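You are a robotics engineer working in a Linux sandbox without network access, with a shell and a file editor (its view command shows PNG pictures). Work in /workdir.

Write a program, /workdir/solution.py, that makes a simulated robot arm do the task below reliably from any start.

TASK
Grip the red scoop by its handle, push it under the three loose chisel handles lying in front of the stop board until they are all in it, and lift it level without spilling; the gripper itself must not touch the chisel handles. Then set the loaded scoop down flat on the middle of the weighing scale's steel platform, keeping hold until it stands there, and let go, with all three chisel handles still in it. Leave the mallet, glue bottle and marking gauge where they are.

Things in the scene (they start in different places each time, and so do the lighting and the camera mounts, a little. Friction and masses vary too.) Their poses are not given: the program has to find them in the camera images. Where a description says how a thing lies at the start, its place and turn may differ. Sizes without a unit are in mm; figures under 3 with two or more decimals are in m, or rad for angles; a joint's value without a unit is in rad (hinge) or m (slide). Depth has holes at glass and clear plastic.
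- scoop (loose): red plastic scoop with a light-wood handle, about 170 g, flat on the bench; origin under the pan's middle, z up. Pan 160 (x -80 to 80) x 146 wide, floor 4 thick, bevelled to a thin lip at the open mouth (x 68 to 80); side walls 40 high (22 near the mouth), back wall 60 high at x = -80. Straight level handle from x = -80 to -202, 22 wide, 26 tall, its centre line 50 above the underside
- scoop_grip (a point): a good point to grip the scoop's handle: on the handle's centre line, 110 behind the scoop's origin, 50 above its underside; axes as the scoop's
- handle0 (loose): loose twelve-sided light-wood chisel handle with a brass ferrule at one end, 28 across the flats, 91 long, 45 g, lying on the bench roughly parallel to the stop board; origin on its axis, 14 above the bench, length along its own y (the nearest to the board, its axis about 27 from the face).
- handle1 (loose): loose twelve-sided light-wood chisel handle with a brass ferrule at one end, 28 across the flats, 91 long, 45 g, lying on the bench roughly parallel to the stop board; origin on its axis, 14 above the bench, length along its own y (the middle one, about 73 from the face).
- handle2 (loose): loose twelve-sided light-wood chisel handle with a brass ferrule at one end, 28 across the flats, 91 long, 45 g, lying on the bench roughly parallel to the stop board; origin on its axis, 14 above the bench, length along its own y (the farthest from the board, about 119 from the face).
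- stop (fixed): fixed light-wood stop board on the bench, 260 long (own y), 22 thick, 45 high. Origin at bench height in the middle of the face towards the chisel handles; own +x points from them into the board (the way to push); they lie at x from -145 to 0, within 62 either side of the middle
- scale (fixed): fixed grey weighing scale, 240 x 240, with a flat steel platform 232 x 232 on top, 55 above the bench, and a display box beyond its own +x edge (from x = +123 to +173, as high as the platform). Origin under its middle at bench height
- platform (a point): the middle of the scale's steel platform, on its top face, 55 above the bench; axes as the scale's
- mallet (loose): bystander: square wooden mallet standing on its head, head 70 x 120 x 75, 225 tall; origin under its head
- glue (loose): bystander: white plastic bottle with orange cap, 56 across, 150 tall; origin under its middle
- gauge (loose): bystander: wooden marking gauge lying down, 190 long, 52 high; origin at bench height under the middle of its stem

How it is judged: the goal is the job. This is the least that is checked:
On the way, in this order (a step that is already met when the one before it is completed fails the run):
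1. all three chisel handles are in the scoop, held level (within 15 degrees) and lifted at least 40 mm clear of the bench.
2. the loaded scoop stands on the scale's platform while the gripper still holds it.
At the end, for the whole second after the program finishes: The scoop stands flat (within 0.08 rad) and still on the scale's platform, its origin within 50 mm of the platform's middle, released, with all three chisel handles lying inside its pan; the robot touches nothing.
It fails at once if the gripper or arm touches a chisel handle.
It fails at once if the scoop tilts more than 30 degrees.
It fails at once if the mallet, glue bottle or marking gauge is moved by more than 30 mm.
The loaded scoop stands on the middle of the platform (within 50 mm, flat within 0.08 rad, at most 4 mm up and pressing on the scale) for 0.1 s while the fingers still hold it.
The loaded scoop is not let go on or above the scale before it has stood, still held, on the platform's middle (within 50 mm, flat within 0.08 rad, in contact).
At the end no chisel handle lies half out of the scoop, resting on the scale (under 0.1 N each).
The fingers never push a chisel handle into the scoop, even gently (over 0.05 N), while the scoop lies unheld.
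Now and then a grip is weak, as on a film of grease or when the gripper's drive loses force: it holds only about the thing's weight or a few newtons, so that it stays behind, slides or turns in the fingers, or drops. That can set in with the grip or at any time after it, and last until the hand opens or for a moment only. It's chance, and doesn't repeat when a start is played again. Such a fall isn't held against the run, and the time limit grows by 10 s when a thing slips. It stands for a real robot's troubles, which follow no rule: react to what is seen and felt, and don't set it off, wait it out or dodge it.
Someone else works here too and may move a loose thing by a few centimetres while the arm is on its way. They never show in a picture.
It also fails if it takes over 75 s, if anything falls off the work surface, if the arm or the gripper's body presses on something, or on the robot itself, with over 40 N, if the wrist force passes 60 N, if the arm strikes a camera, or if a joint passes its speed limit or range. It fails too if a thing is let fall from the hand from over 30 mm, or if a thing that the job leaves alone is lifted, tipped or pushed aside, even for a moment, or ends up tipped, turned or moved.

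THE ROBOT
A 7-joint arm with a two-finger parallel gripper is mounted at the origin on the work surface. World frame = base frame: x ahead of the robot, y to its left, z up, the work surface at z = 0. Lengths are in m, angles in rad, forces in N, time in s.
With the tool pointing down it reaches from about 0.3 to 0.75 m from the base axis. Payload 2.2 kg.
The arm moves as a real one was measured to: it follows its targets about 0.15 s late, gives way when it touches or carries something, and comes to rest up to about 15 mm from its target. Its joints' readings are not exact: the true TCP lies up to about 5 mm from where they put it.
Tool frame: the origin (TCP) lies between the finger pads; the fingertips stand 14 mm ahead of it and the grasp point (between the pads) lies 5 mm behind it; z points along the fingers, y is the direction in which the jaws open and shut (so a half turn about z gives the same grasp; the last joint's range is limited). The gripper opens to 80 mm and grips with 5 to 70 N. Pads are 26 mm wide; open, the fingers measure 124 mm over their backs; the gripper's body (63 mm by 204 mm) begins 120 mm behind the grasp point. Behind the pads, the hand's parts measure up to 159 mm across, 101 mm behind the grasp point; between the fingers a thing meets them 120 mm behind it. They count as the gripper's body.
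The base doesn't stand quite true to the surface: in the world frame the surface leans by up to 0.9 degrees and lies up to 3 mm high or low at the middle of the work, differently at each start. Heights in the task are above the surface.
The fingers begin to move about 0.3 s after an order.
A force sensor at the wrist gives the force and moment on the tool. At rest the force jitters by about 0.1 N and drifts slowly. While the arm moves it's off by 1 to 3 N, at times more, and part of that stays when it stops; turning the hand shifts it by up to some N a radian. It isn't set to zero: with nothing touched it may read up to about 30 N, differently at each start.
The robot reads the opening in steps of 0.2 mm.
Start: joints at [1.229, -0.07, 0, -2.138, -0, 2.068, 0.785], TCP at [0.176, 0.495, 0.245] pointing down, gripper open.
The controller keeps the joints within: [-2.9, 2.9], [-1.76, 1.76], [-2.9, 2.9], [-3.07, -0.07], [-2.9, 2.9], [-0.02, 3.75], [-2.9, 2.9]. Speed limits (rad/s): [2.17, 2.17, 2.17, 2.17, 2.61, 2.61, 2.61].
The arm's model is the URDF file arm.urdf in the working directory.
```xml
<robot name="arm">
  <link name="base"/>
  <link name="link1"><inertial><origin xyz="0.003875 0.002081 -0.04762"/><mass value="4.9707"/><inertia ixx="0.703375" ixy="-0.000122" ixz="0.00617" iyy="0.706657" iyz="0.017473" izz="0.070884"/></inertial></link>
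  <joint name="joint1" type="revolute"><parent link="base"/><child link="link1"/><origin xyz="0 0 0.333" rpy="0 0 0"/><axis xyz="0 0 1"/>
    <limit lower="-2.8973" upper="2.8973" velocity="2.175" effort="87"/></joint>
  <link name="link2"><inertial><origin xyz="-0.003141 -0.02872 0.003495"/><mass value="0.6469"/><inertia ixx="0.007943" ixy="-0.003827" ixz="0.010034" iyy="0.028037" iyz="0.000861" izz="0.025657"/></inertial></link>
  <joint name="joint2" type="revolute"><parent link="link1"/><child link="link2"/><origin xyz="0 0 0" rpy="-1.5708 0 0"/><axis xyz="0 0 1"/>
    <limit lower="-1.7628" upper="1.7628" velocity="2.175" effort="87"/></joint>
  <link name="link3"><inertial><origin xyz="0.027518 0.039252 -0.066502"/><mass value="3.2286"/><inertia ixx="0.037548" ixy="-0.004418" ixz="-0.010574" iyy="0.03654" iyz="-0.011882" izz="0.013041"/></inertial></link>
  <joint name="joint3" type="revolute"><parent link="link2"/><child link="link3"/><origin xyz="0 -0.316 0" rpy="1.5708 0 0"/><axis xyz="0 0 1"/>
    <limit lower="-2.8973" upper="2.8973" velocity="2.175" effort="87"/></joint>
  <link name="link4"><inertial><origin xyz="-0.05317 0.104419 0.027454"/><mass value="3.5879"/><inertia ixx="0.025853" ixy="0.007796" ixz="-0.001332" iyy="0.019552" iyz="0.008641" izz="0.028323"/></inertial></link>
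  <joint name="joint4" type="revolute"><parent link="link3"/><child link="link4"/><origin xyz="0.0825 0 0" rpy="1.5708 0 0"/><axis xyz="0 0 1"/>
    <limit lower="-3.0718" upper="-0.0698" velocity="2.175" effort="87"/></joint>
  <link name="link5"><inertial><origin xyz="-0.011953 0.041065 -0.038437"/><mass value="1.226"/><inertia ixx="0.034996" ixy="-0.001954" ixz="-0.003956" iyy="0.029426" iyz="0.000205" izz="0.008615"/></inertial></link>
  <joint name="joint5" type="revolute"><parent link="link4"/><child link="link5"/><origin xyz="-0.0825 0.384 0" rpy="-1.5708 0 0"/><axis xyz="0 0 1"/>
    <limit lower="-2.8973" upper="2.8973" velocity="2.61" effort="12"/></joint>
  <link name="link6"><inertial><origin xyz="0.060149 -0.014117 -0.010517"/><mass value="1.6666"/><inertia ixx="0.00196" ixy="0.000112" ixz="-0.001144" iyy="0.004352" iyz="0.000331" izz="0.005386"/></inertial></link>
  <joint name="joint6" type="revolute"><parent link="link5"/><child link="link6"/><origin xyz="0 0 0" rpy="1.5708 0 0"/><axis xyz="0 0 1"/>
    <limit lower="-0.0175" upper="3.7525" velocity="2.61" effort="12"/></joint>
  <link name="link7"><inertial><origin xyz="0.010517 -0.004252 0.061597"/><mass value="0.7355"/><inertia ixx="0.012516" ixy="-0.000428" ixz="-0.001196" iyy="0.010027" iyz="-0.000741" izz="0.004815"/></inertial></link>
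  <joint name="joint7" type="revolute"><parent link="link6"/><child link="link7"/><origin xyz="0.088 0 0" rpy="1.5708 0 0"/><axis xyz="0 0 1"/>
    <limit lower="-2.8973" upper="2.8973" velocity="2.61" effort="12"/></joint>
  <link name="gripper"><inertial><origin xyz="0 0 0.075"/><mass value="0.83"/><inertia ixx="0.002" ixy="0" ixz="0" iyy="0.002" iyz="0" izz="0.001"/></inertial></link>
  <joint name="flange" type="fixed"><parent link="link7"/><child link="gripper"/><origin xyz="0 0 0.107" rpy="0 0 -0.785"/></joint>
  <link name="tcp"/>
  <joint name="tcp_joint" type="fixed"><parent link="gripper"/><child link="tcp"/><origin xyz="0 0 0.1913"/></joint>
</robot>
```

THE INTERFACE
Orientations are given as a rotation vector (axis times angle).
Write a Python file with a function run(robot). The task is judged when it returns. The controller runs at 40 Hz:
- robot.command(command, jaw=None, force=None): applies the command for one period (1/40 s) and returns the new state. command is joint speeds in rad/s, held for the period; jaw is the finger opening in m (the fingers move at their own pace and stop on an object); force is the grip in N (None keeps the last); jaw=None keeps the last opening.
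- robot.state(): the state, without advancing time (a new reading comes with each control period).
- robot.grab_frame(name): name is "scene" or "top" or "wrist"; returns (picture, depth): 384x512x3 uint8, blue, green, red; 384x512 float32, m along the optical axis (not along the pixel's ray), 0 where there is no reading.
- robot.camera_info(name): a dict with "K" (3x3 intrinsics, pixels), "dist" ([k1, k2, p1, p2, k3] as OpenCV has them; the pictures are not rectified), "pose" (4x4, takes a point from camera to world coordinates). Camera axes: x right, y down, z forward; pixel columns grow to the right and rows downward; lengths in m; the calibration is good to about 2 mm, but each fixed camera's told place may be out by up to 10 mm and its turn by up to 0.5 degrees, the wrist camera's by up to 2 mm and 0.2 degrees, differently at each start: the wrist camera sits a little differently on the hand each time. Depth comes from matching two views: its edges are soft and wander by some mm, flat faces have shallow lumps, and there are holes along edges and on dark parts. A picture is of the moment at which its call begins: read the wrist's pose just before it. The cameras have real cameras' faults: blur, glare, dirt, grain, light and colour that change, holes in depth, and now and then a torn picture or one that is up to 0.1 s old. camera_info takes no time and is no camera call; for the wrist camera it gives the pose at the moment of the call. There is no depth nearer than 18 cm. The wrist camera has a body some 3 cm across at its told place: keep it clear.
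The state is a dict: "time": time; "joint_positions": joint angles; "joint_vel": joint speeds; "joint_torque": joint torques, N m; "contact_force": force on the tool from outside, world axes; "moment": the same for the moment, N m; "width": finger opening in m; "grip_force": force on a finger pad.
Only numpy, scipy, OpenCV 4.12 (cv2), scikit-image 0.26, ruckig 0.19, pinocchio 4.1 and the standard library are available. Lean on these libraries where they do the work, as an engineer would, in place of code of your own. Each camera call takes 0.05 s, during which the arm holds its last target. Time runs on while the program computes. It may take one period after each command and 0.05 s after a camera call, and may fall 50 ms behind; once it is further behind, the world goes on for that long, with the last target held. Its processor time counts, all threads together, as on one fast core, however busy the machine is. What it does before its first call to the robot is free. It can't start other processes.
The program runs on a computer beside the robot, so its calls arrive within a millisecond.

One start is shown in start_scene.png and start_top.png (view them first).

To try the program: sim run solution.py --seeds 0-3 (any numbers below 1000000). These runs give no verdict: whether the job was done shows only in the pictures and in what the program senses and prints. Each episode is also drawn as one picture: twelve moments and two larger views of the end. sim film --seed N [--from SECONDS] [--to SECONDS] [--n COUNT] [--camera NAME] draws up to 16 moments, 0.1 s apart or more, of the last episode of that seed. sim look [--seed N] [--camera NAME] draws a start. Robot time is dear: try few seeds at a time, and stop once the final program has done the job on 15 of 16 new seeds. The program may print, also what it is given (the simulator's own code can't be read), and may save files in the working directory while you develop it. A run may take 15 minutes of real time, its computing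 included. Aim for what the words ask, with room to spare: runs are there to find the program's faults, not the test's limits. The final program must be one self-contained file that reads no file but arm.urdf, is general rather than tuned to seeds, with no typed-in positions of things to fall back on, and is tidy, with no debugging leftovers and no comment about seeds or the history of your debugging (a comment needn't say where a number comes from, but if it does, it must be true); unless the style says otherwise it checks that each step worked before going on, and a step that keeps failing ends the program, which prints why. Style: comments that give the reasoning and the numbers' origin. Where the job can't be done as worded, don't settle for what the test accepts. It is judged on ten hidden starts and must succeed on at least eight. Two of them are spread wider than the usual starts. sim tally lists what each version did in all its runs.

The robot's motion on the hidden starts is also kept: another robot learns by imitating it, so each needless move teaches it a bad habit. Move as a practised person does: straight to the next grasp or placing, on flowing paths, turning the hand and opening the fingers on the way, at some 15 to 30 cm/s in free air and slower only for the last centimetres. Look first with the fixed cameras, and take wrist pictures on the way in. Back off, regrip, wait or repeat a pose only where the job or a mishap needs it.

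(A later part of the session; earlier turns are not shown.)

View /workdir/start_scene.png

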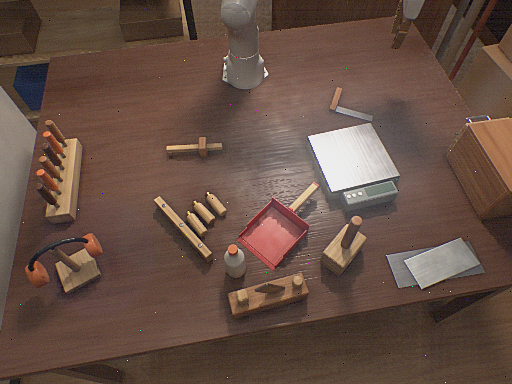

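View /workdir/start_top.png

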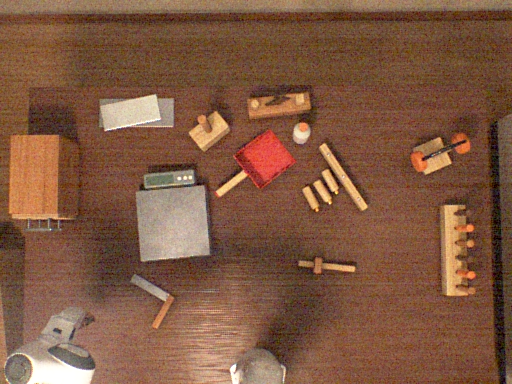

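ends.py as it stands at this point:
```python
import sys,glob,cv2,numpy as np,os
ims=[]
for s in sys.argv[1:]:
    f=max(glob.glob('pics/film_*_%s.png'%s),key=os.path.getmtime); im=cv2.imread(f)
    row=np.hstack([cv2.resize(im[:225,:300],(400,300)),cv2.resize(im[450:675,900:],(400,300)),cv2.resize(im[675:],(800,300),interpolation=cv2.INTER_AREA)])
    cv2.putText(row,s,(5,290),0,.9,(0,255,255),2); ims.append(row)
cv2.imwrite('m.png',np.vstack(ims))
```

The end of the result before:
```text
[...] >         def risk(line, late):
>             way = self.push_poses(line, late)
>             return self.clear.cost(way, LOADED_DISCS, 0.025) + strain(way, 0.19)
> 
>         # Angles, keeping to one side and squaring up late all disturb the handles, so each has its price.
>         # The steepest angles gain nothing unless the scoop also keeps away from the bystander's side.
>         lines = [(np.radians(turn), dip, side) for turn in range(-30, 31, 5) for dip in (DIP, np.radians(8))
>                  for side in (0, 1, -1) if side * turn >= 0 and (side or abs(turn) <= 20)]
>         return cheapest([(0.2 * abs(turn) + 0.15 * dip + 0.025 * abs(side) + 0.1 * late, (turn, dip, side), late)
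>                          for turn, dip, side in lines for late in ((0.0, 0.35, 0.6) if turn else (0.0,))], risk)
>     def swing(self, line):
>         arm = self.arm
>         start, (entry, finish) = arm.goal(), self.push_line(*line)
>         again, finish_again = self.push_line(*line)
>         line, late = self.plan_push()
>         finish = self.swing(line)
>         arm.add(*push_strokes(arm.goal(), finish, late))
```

```bash
cd /workdir && sim run solution.py --seeds 300-303 | grep -v drawn; sim tally | tail -1; python3 ends.py 300 301 302 303
```

View /workdir/m.png

```text
seed 300: ran (19.24 s, 0.17 s of it while the program computed)
  peaks (forces smoothed over 0.04 s; joint_speed as a share of its limit): {'wrist_N': 6.96, 'joint_speed': 0.37}; upsets: ['scoop was moved 15 mm at 2.4 s']
  printed:
    Done: the scoop stands 1 mm from the platform's middle with three chisel handles in it.
seed 301: ran (22.62 s, 0.2 s of it while the program computed)
  peaks (forces smoothed over 0.04 s; joint_speed as a share of its limit): {'wrist_N': 8.45, 'joint_speed': 0.45}; upsets: ['scoop was moved 23 mm at 2.8 s']
  printed:
    Slip: the scoop slid 1 mm and turned 5 degrees.
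    Done: the scoop stands 1 mm from the platform's middle with three chisel handles in it.
seed 302: ran (23.22 s, 0.24 s of it while the program computed)
  peaks (forces smoothed over 0.04 s; joint_speed as a share of its limit): {'wrist_N': 9.68, 'joint_speed': 0.51}; upsets: ['scoop was moved 35 mm at 2.3 s']
  printed:
    Slip: the scoop slid 1 mm and turned 6 degrees.
    Done: the scoop stands 2 mm from the platform's middle with three chisel handles in it.
seed 303: ran (19.29 s, 0.14 s of it while the program computed)
  peaks (forces smoothed over 0.04 s; joint_speed as a share of its limit): {'wrist_N': 6.73, 'joint_speed': 0.33}
  printed:
    Done: the scoop stands 1 mm from the platform's middle with three chisel handles in it.
4 run
version 23, solution.py as it stands: 4 runs, on seeds 300-303; peak wrist force 10 N, highest fall 4 mm, largest shift of a thing to be left alone 0 mm
```

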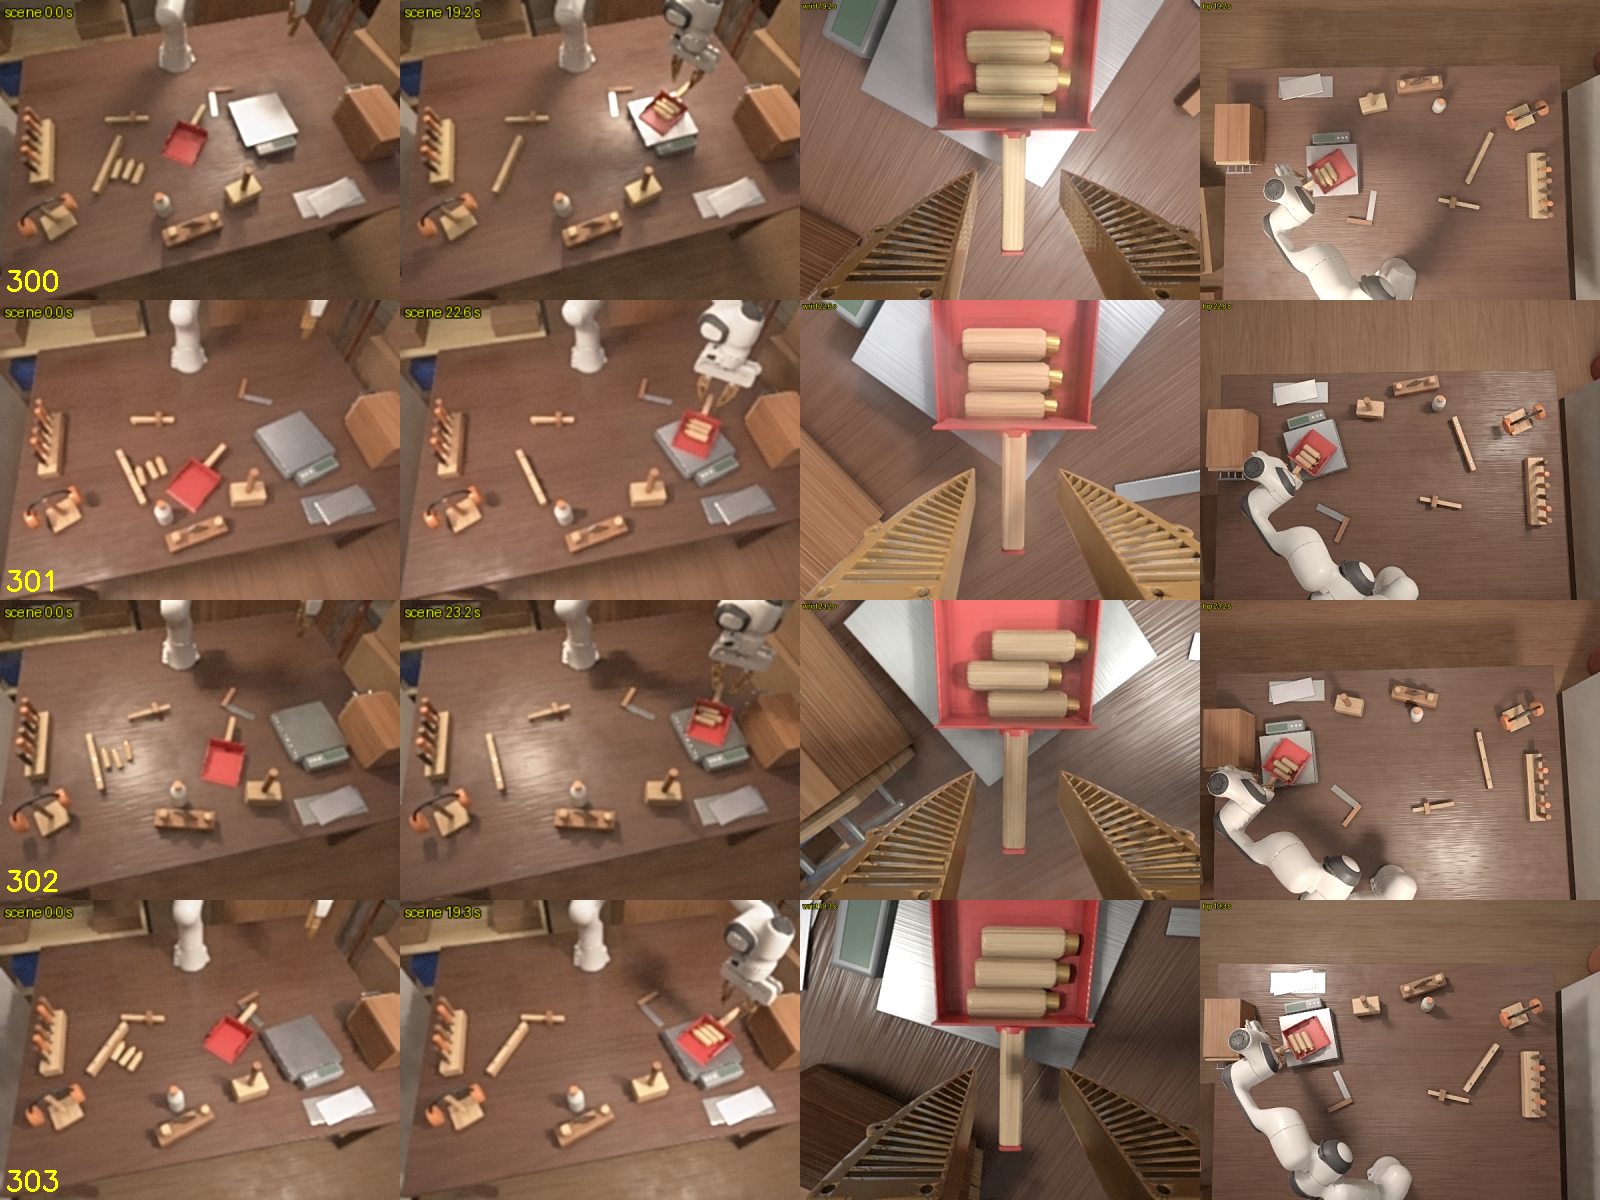

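```bash
cd /workdir && sim run solution.py --seeds 304-307 | grep -v drawn; sim tally | tail -1; python3 ends.py 304 305 306 307
```

View /workdir/m.png

```text
seed 304: ran (18.8 s, 0.07 s of it while the program computed)
  peaks (forces smoothed over 0.04 s; joint_speed as a share of its limit): {'wrist_N': 7.32, 'joint_speed': 0.41}
  printed:
    Done: the scoop stands 0 mm from the platform's middle with three chisel handles in it.
seed 305: ran (17.96 s, 0.23 s of it while the program computed)
  peaks (forces smoothed over 0.04 s; joint_speed as a share of its limit): {'wrist_N': 8.68, 'joint_speed': 0.43}; upsets: ['scoop was moved 32 mm at 2.3 s']
  printed:
    The scoop is on the scale, but the last picture confirms only 2.1 chisel handles in it.
seed 306: ran (18.24 s, 0.09 s of it while the program computed)
  peaks (forces smoothed over 0.04 s; joint_speed as a share of its limit): {'wrist_N': 9.94, 'joint_speed': 0.44}; upsets: ['scoop was moved 31 mm at 2.2 s']
  printed:
    Done: the scoop stands 1 mm from the platform's middle with three chisel handles in it.
seed 307: ran (17.42 s, 0.34 s of it while the program computed)
  peaks (forces smoothed over 0.04 s; joint_speed as a share of its limit): {'wrist_N': 5.64, 'joint_speed': 0.38}
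  printed:
    Done: the scoop stands 1 mm from the platform's middle with three chisel handles in it.
4 run
version 23, solution.py as it stands: 8 runs, on seeds 300-307; peak wrist force 10 N, highest fall 4 mm, largest shift of a thing to be left alone 0 mm
```

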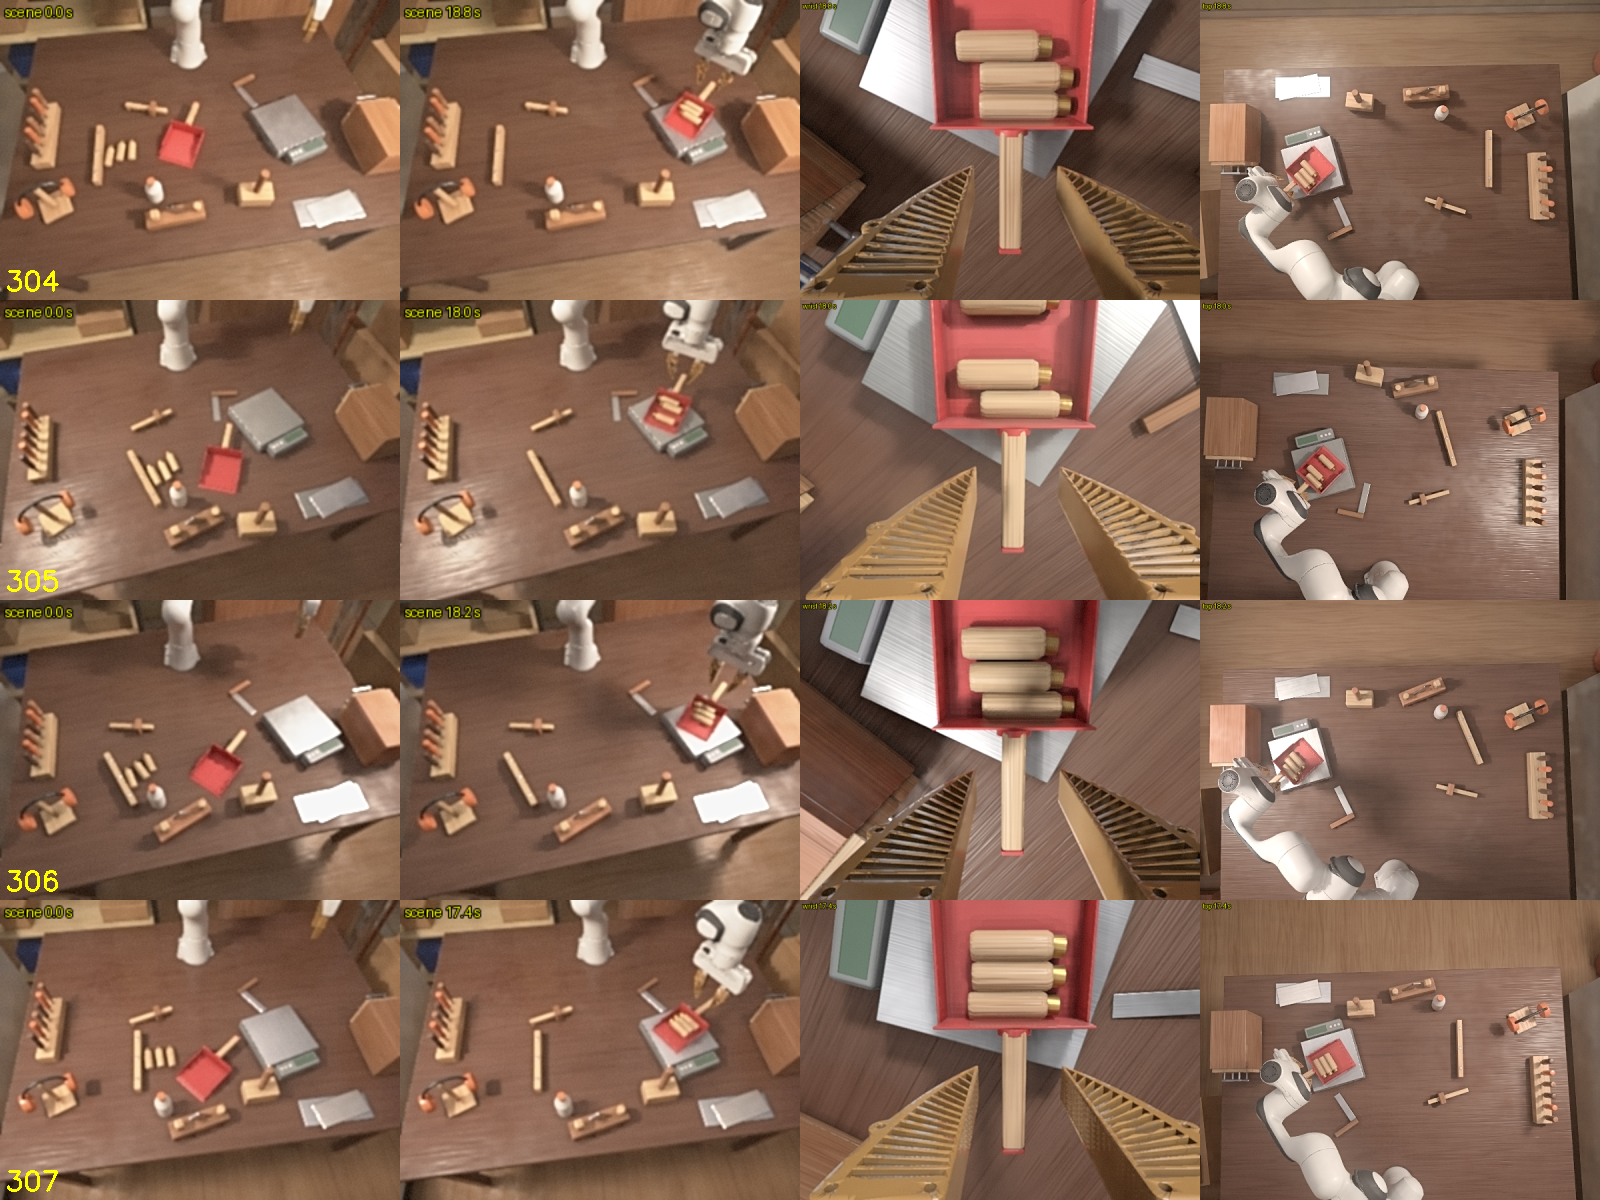

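```bash
cd /workdir && sim film --seed 305 --from 9.6 --to 12.6 --n 16 --camera scene; sim film --seed 305 --from 9.6 --to 17.9 --n 16 --camera wrist; python3 - <<'E'
import cv2,glob,os,numpy as np
im=cv2.imread(max(glob.glob('/workdir/pics/film_*_305.png'),key=os.path.getmtime))
a=cv2.resize(im[860:980,715:835],(600,600),interpolation=cv2.INTER_CUBIC)
p=cv2.imread(sorted(glob.glob('/workdir/pics/part_*_305.png'),key=os.path.getmtime)[0])
t=[cv2.resize(p[r*225+90:r*225+165,c*300+90:c*300+190],(200,150),interpolation=cv2.INTER_CUBIC) for r in range(4) for c in range(4)]
cv2.imwrite('/workdir/m.png',np.hstack([a,np.vstack([np.hstack(t[k:k+4]) for k in range(0,16,4)])]))
print(sorted(glob.glob('/workdir/pics/part_*_305.png')))
E
```

View /workdir/m.png

View /workdir/pics/part_6_305.png

```text
picture: /workdir/pics/part_5_305.png
picture: /workdir/pics/part_6_305.png
['/workdir/pics/part_5_305.png', '/workdir/pics/part_6_305.png']
```

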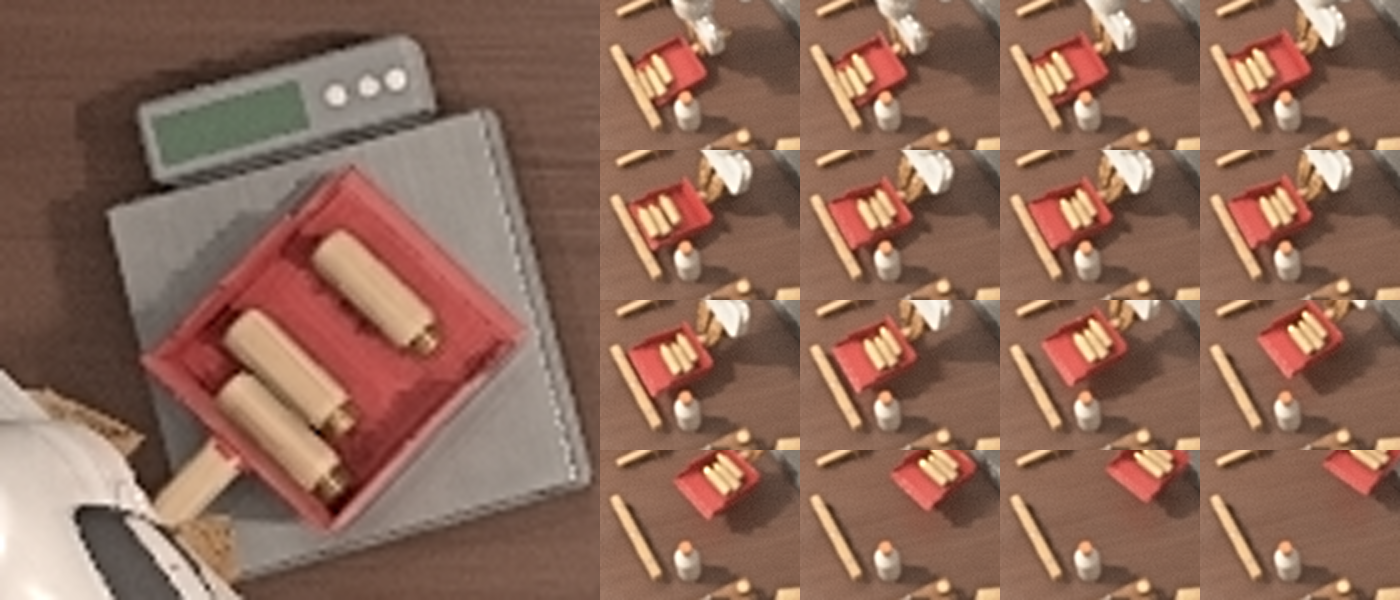

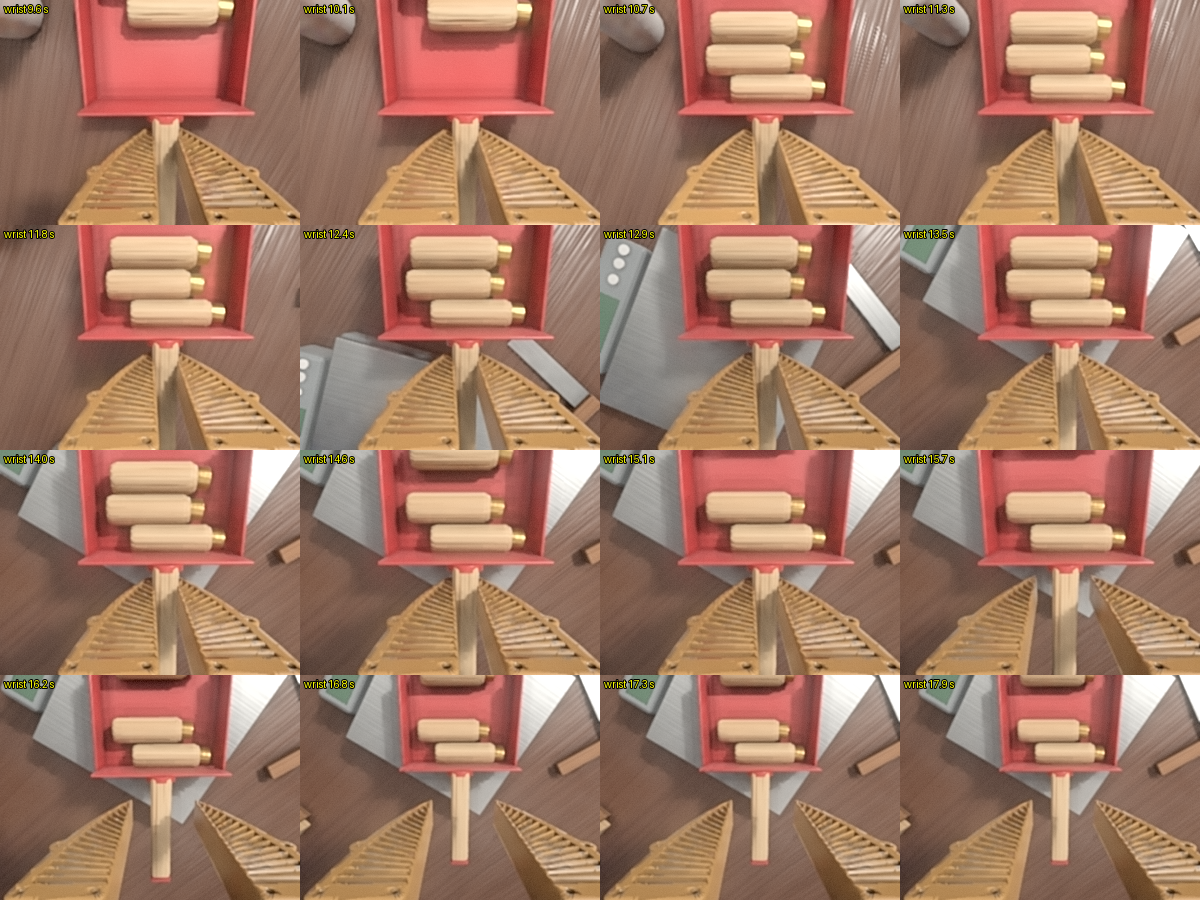

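```bash
cd /workdir && sim run solution.py --seeds 308-311 | grep -v drawn; sim tally | tail -1; python3 ends.py 308 309 310 311
```

View /workdir/m.png

```text
seed 308: ran (19.32 s)
  peaks (forces smoothed over 0.04 s; joint_speed as a share of its limit): {'wrist_N': 8.61, 'joint_speed': 0.42}; upsets: ['scoop was moved 21 mm at 2.6 s']
  printed:
    Done: the scoop stands 2 mm from the platform's middle with three chisel handles in it.
seed 309: ran (18.29 s, 0.07 s of it while the program computed)
  peaks (forces smoothed over 0.04 s; joint_speed as a share of its limit): {'wrist_N': 9.15, 'joint_speed': 0.42}
  printed:
    Done: the scoop stands 0 mm from the platform's middle with three chisel handles in it.
seed 310: ran (17.82 s, 0.07 s of it while the program computed)
  peaks (forces smoothed over 0.04 s; joint_speed as a share of its limit): {'wrist_N': 7.8, 'joint_speed': 0.37}
  printed:
    Done: the scoop stands 1 mm from the platform's middle with three chisel handles in it.
seed 311: ran (17.17 s, 0.22 s of it while the program computed)
  peaks (forces smoothed over 0.04 s; joint_speed as a share of its limit): {'wrist_N': 8.77, 'joint_speed': 0.49}
  printed:
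    Done: the scoop stands 0 mm from the platform's middle with three chisel handles in it.
4 run
version 23, solution.py as it stands: 12 runs, on seeds 300-311; peak wrist force 10 N, highest fall 4 mm, largest shift of a thing to be left alone 0 mm
```

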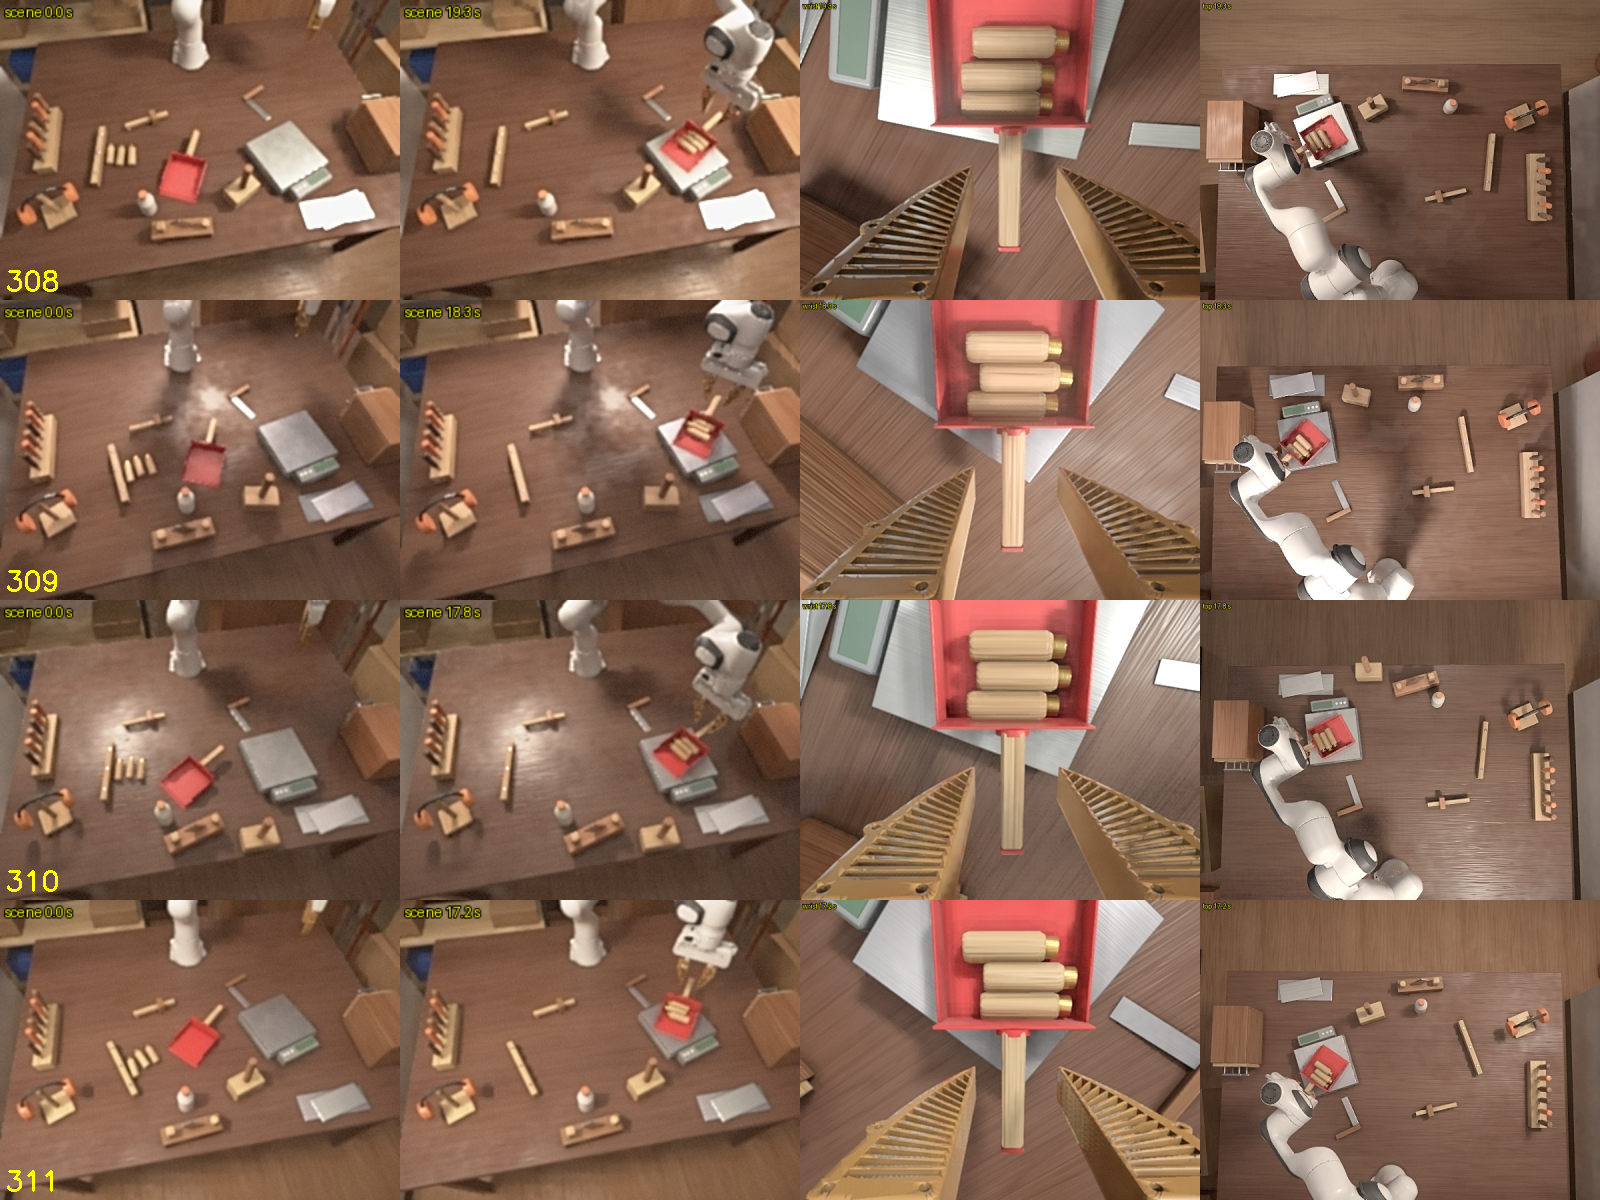

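```bash
cd /workdir && sim run solution.py --seeds 312-315 | grep -v drawn; sim tally | tail -1; python3 ends.py 312 313 314 315; grep -n -i "seed\|debug\|open(" solution.py
```

View /workdir/m.png

```text
seed 312: ran (20.25 s, 0.28 s of it while the program computed)
  peaks (forces smoothed over 0.04 s; joint_speed as a share of its limit): {'wrist_N': 7.96, 'joint_speed': 0.37}; upsets: ['scoop was moved 31 mm at 2.6 s']
  printed:
    Slip: the grip went weak or empty.
    Done: the scoop stands 1 mm from the platform's middle with three chisel handles in it.
seed 313: ran (18.1 s, 0.12 s of it while the program computed)
  peaks (forces smoothed over 0.04 s; joint_speed as a share of its limit): {'wrist_N': 8.3, 'joint_speed': 0.4}; upsets: ['scoop was moved 16 mm at 1.9 s']
  printed:
    Done: the scoop stands 1 mm from the platform's middle with three chisel handles in it.
seed 314: ran (19.1 s, 0.12 s of it while the program computed)
  peaks (forces smoothed over 0.04 s; joint_speed as a share of its limit): {'wrist_N': 8.07, 'joint_speed': 0.45}; upsets: ['scoop was moved 18 mm at 2.2 s']
  printed:
    Done: the scoop stands 0 mm from the platform's middle with three chisel handles in it.
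seed 315: ran (22.85 s, 0.15 s of it while the program computed)
  peaks (forces smoothed over 0.04 s; joint_speed as a share of its limit): {'wrist_N': 8.86, 'joint_speed': 0.53}
  printed:
    Slip: the grip went weak or empty.
    Done: the scoop stands 0 mm from the platform's middle with three chisel handles in it.
4 run
version 23, solution.py as it stands: 16 runs, on seeds 300-315; peak wrist force 10 N, highest fall 4 mm, largest shift of a thing to be left alone 0 mm
```

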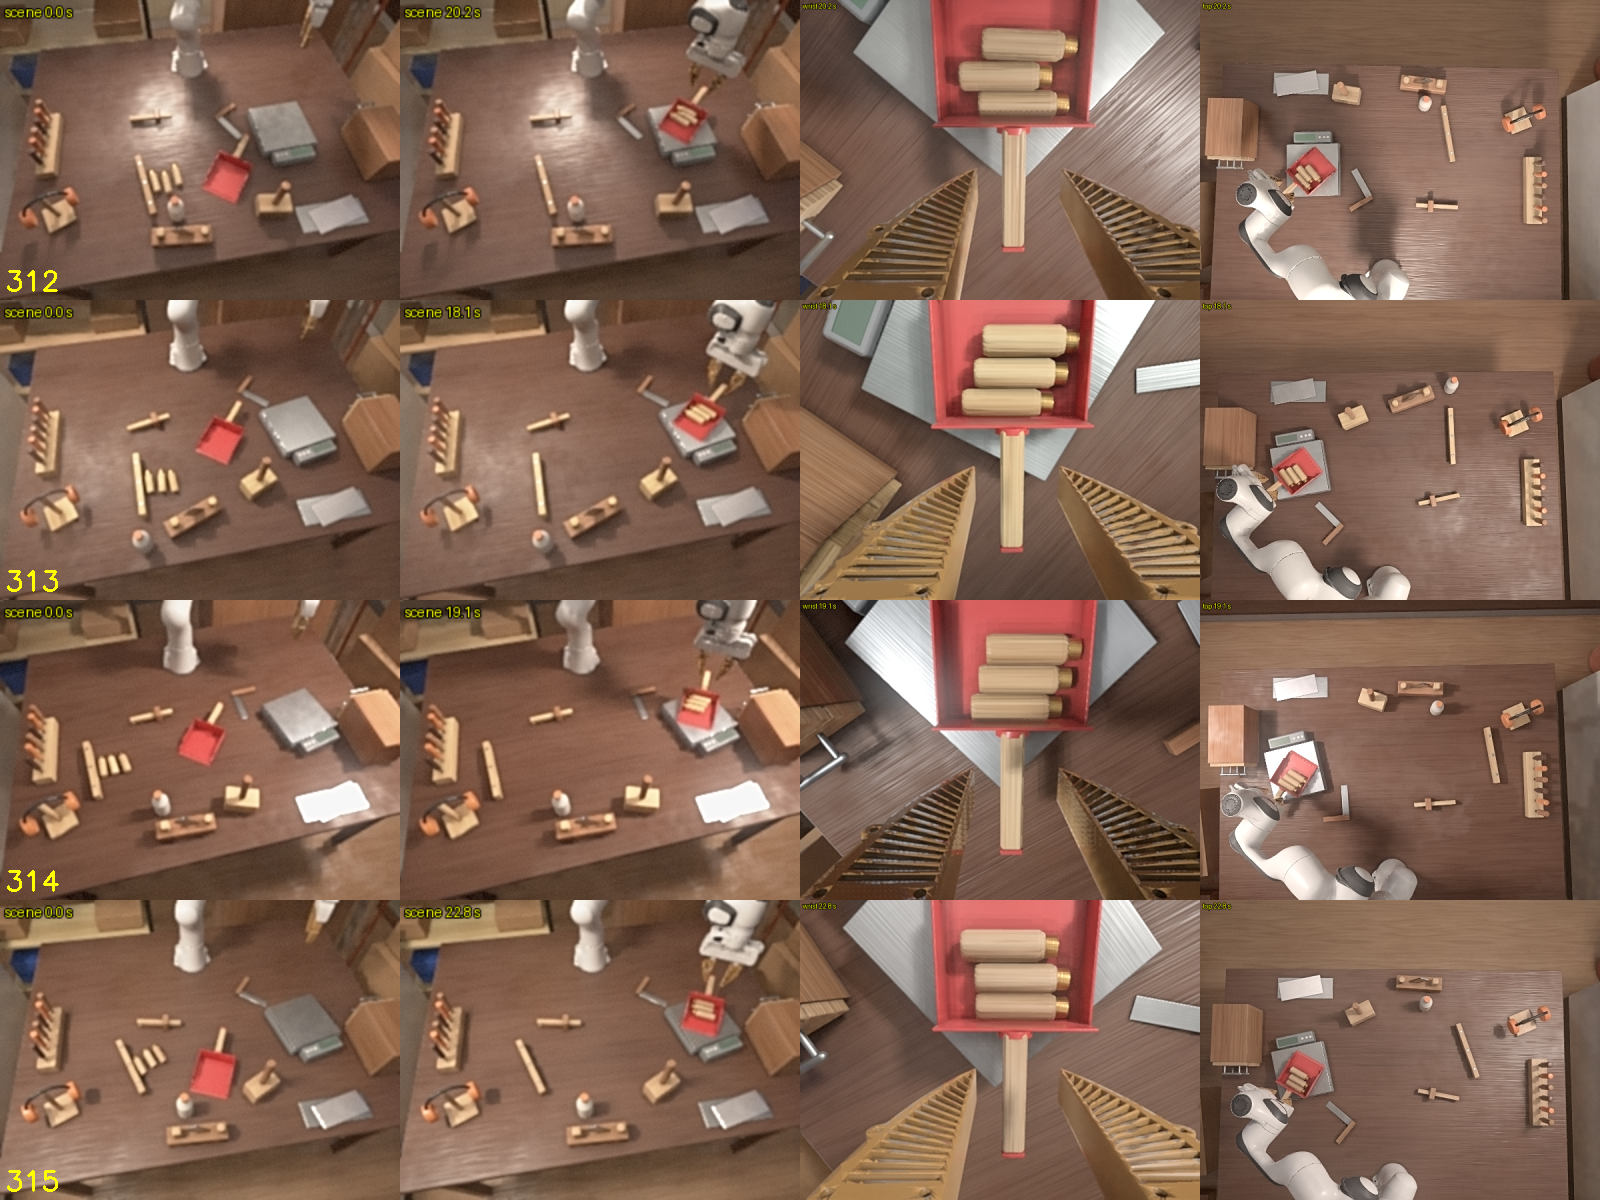

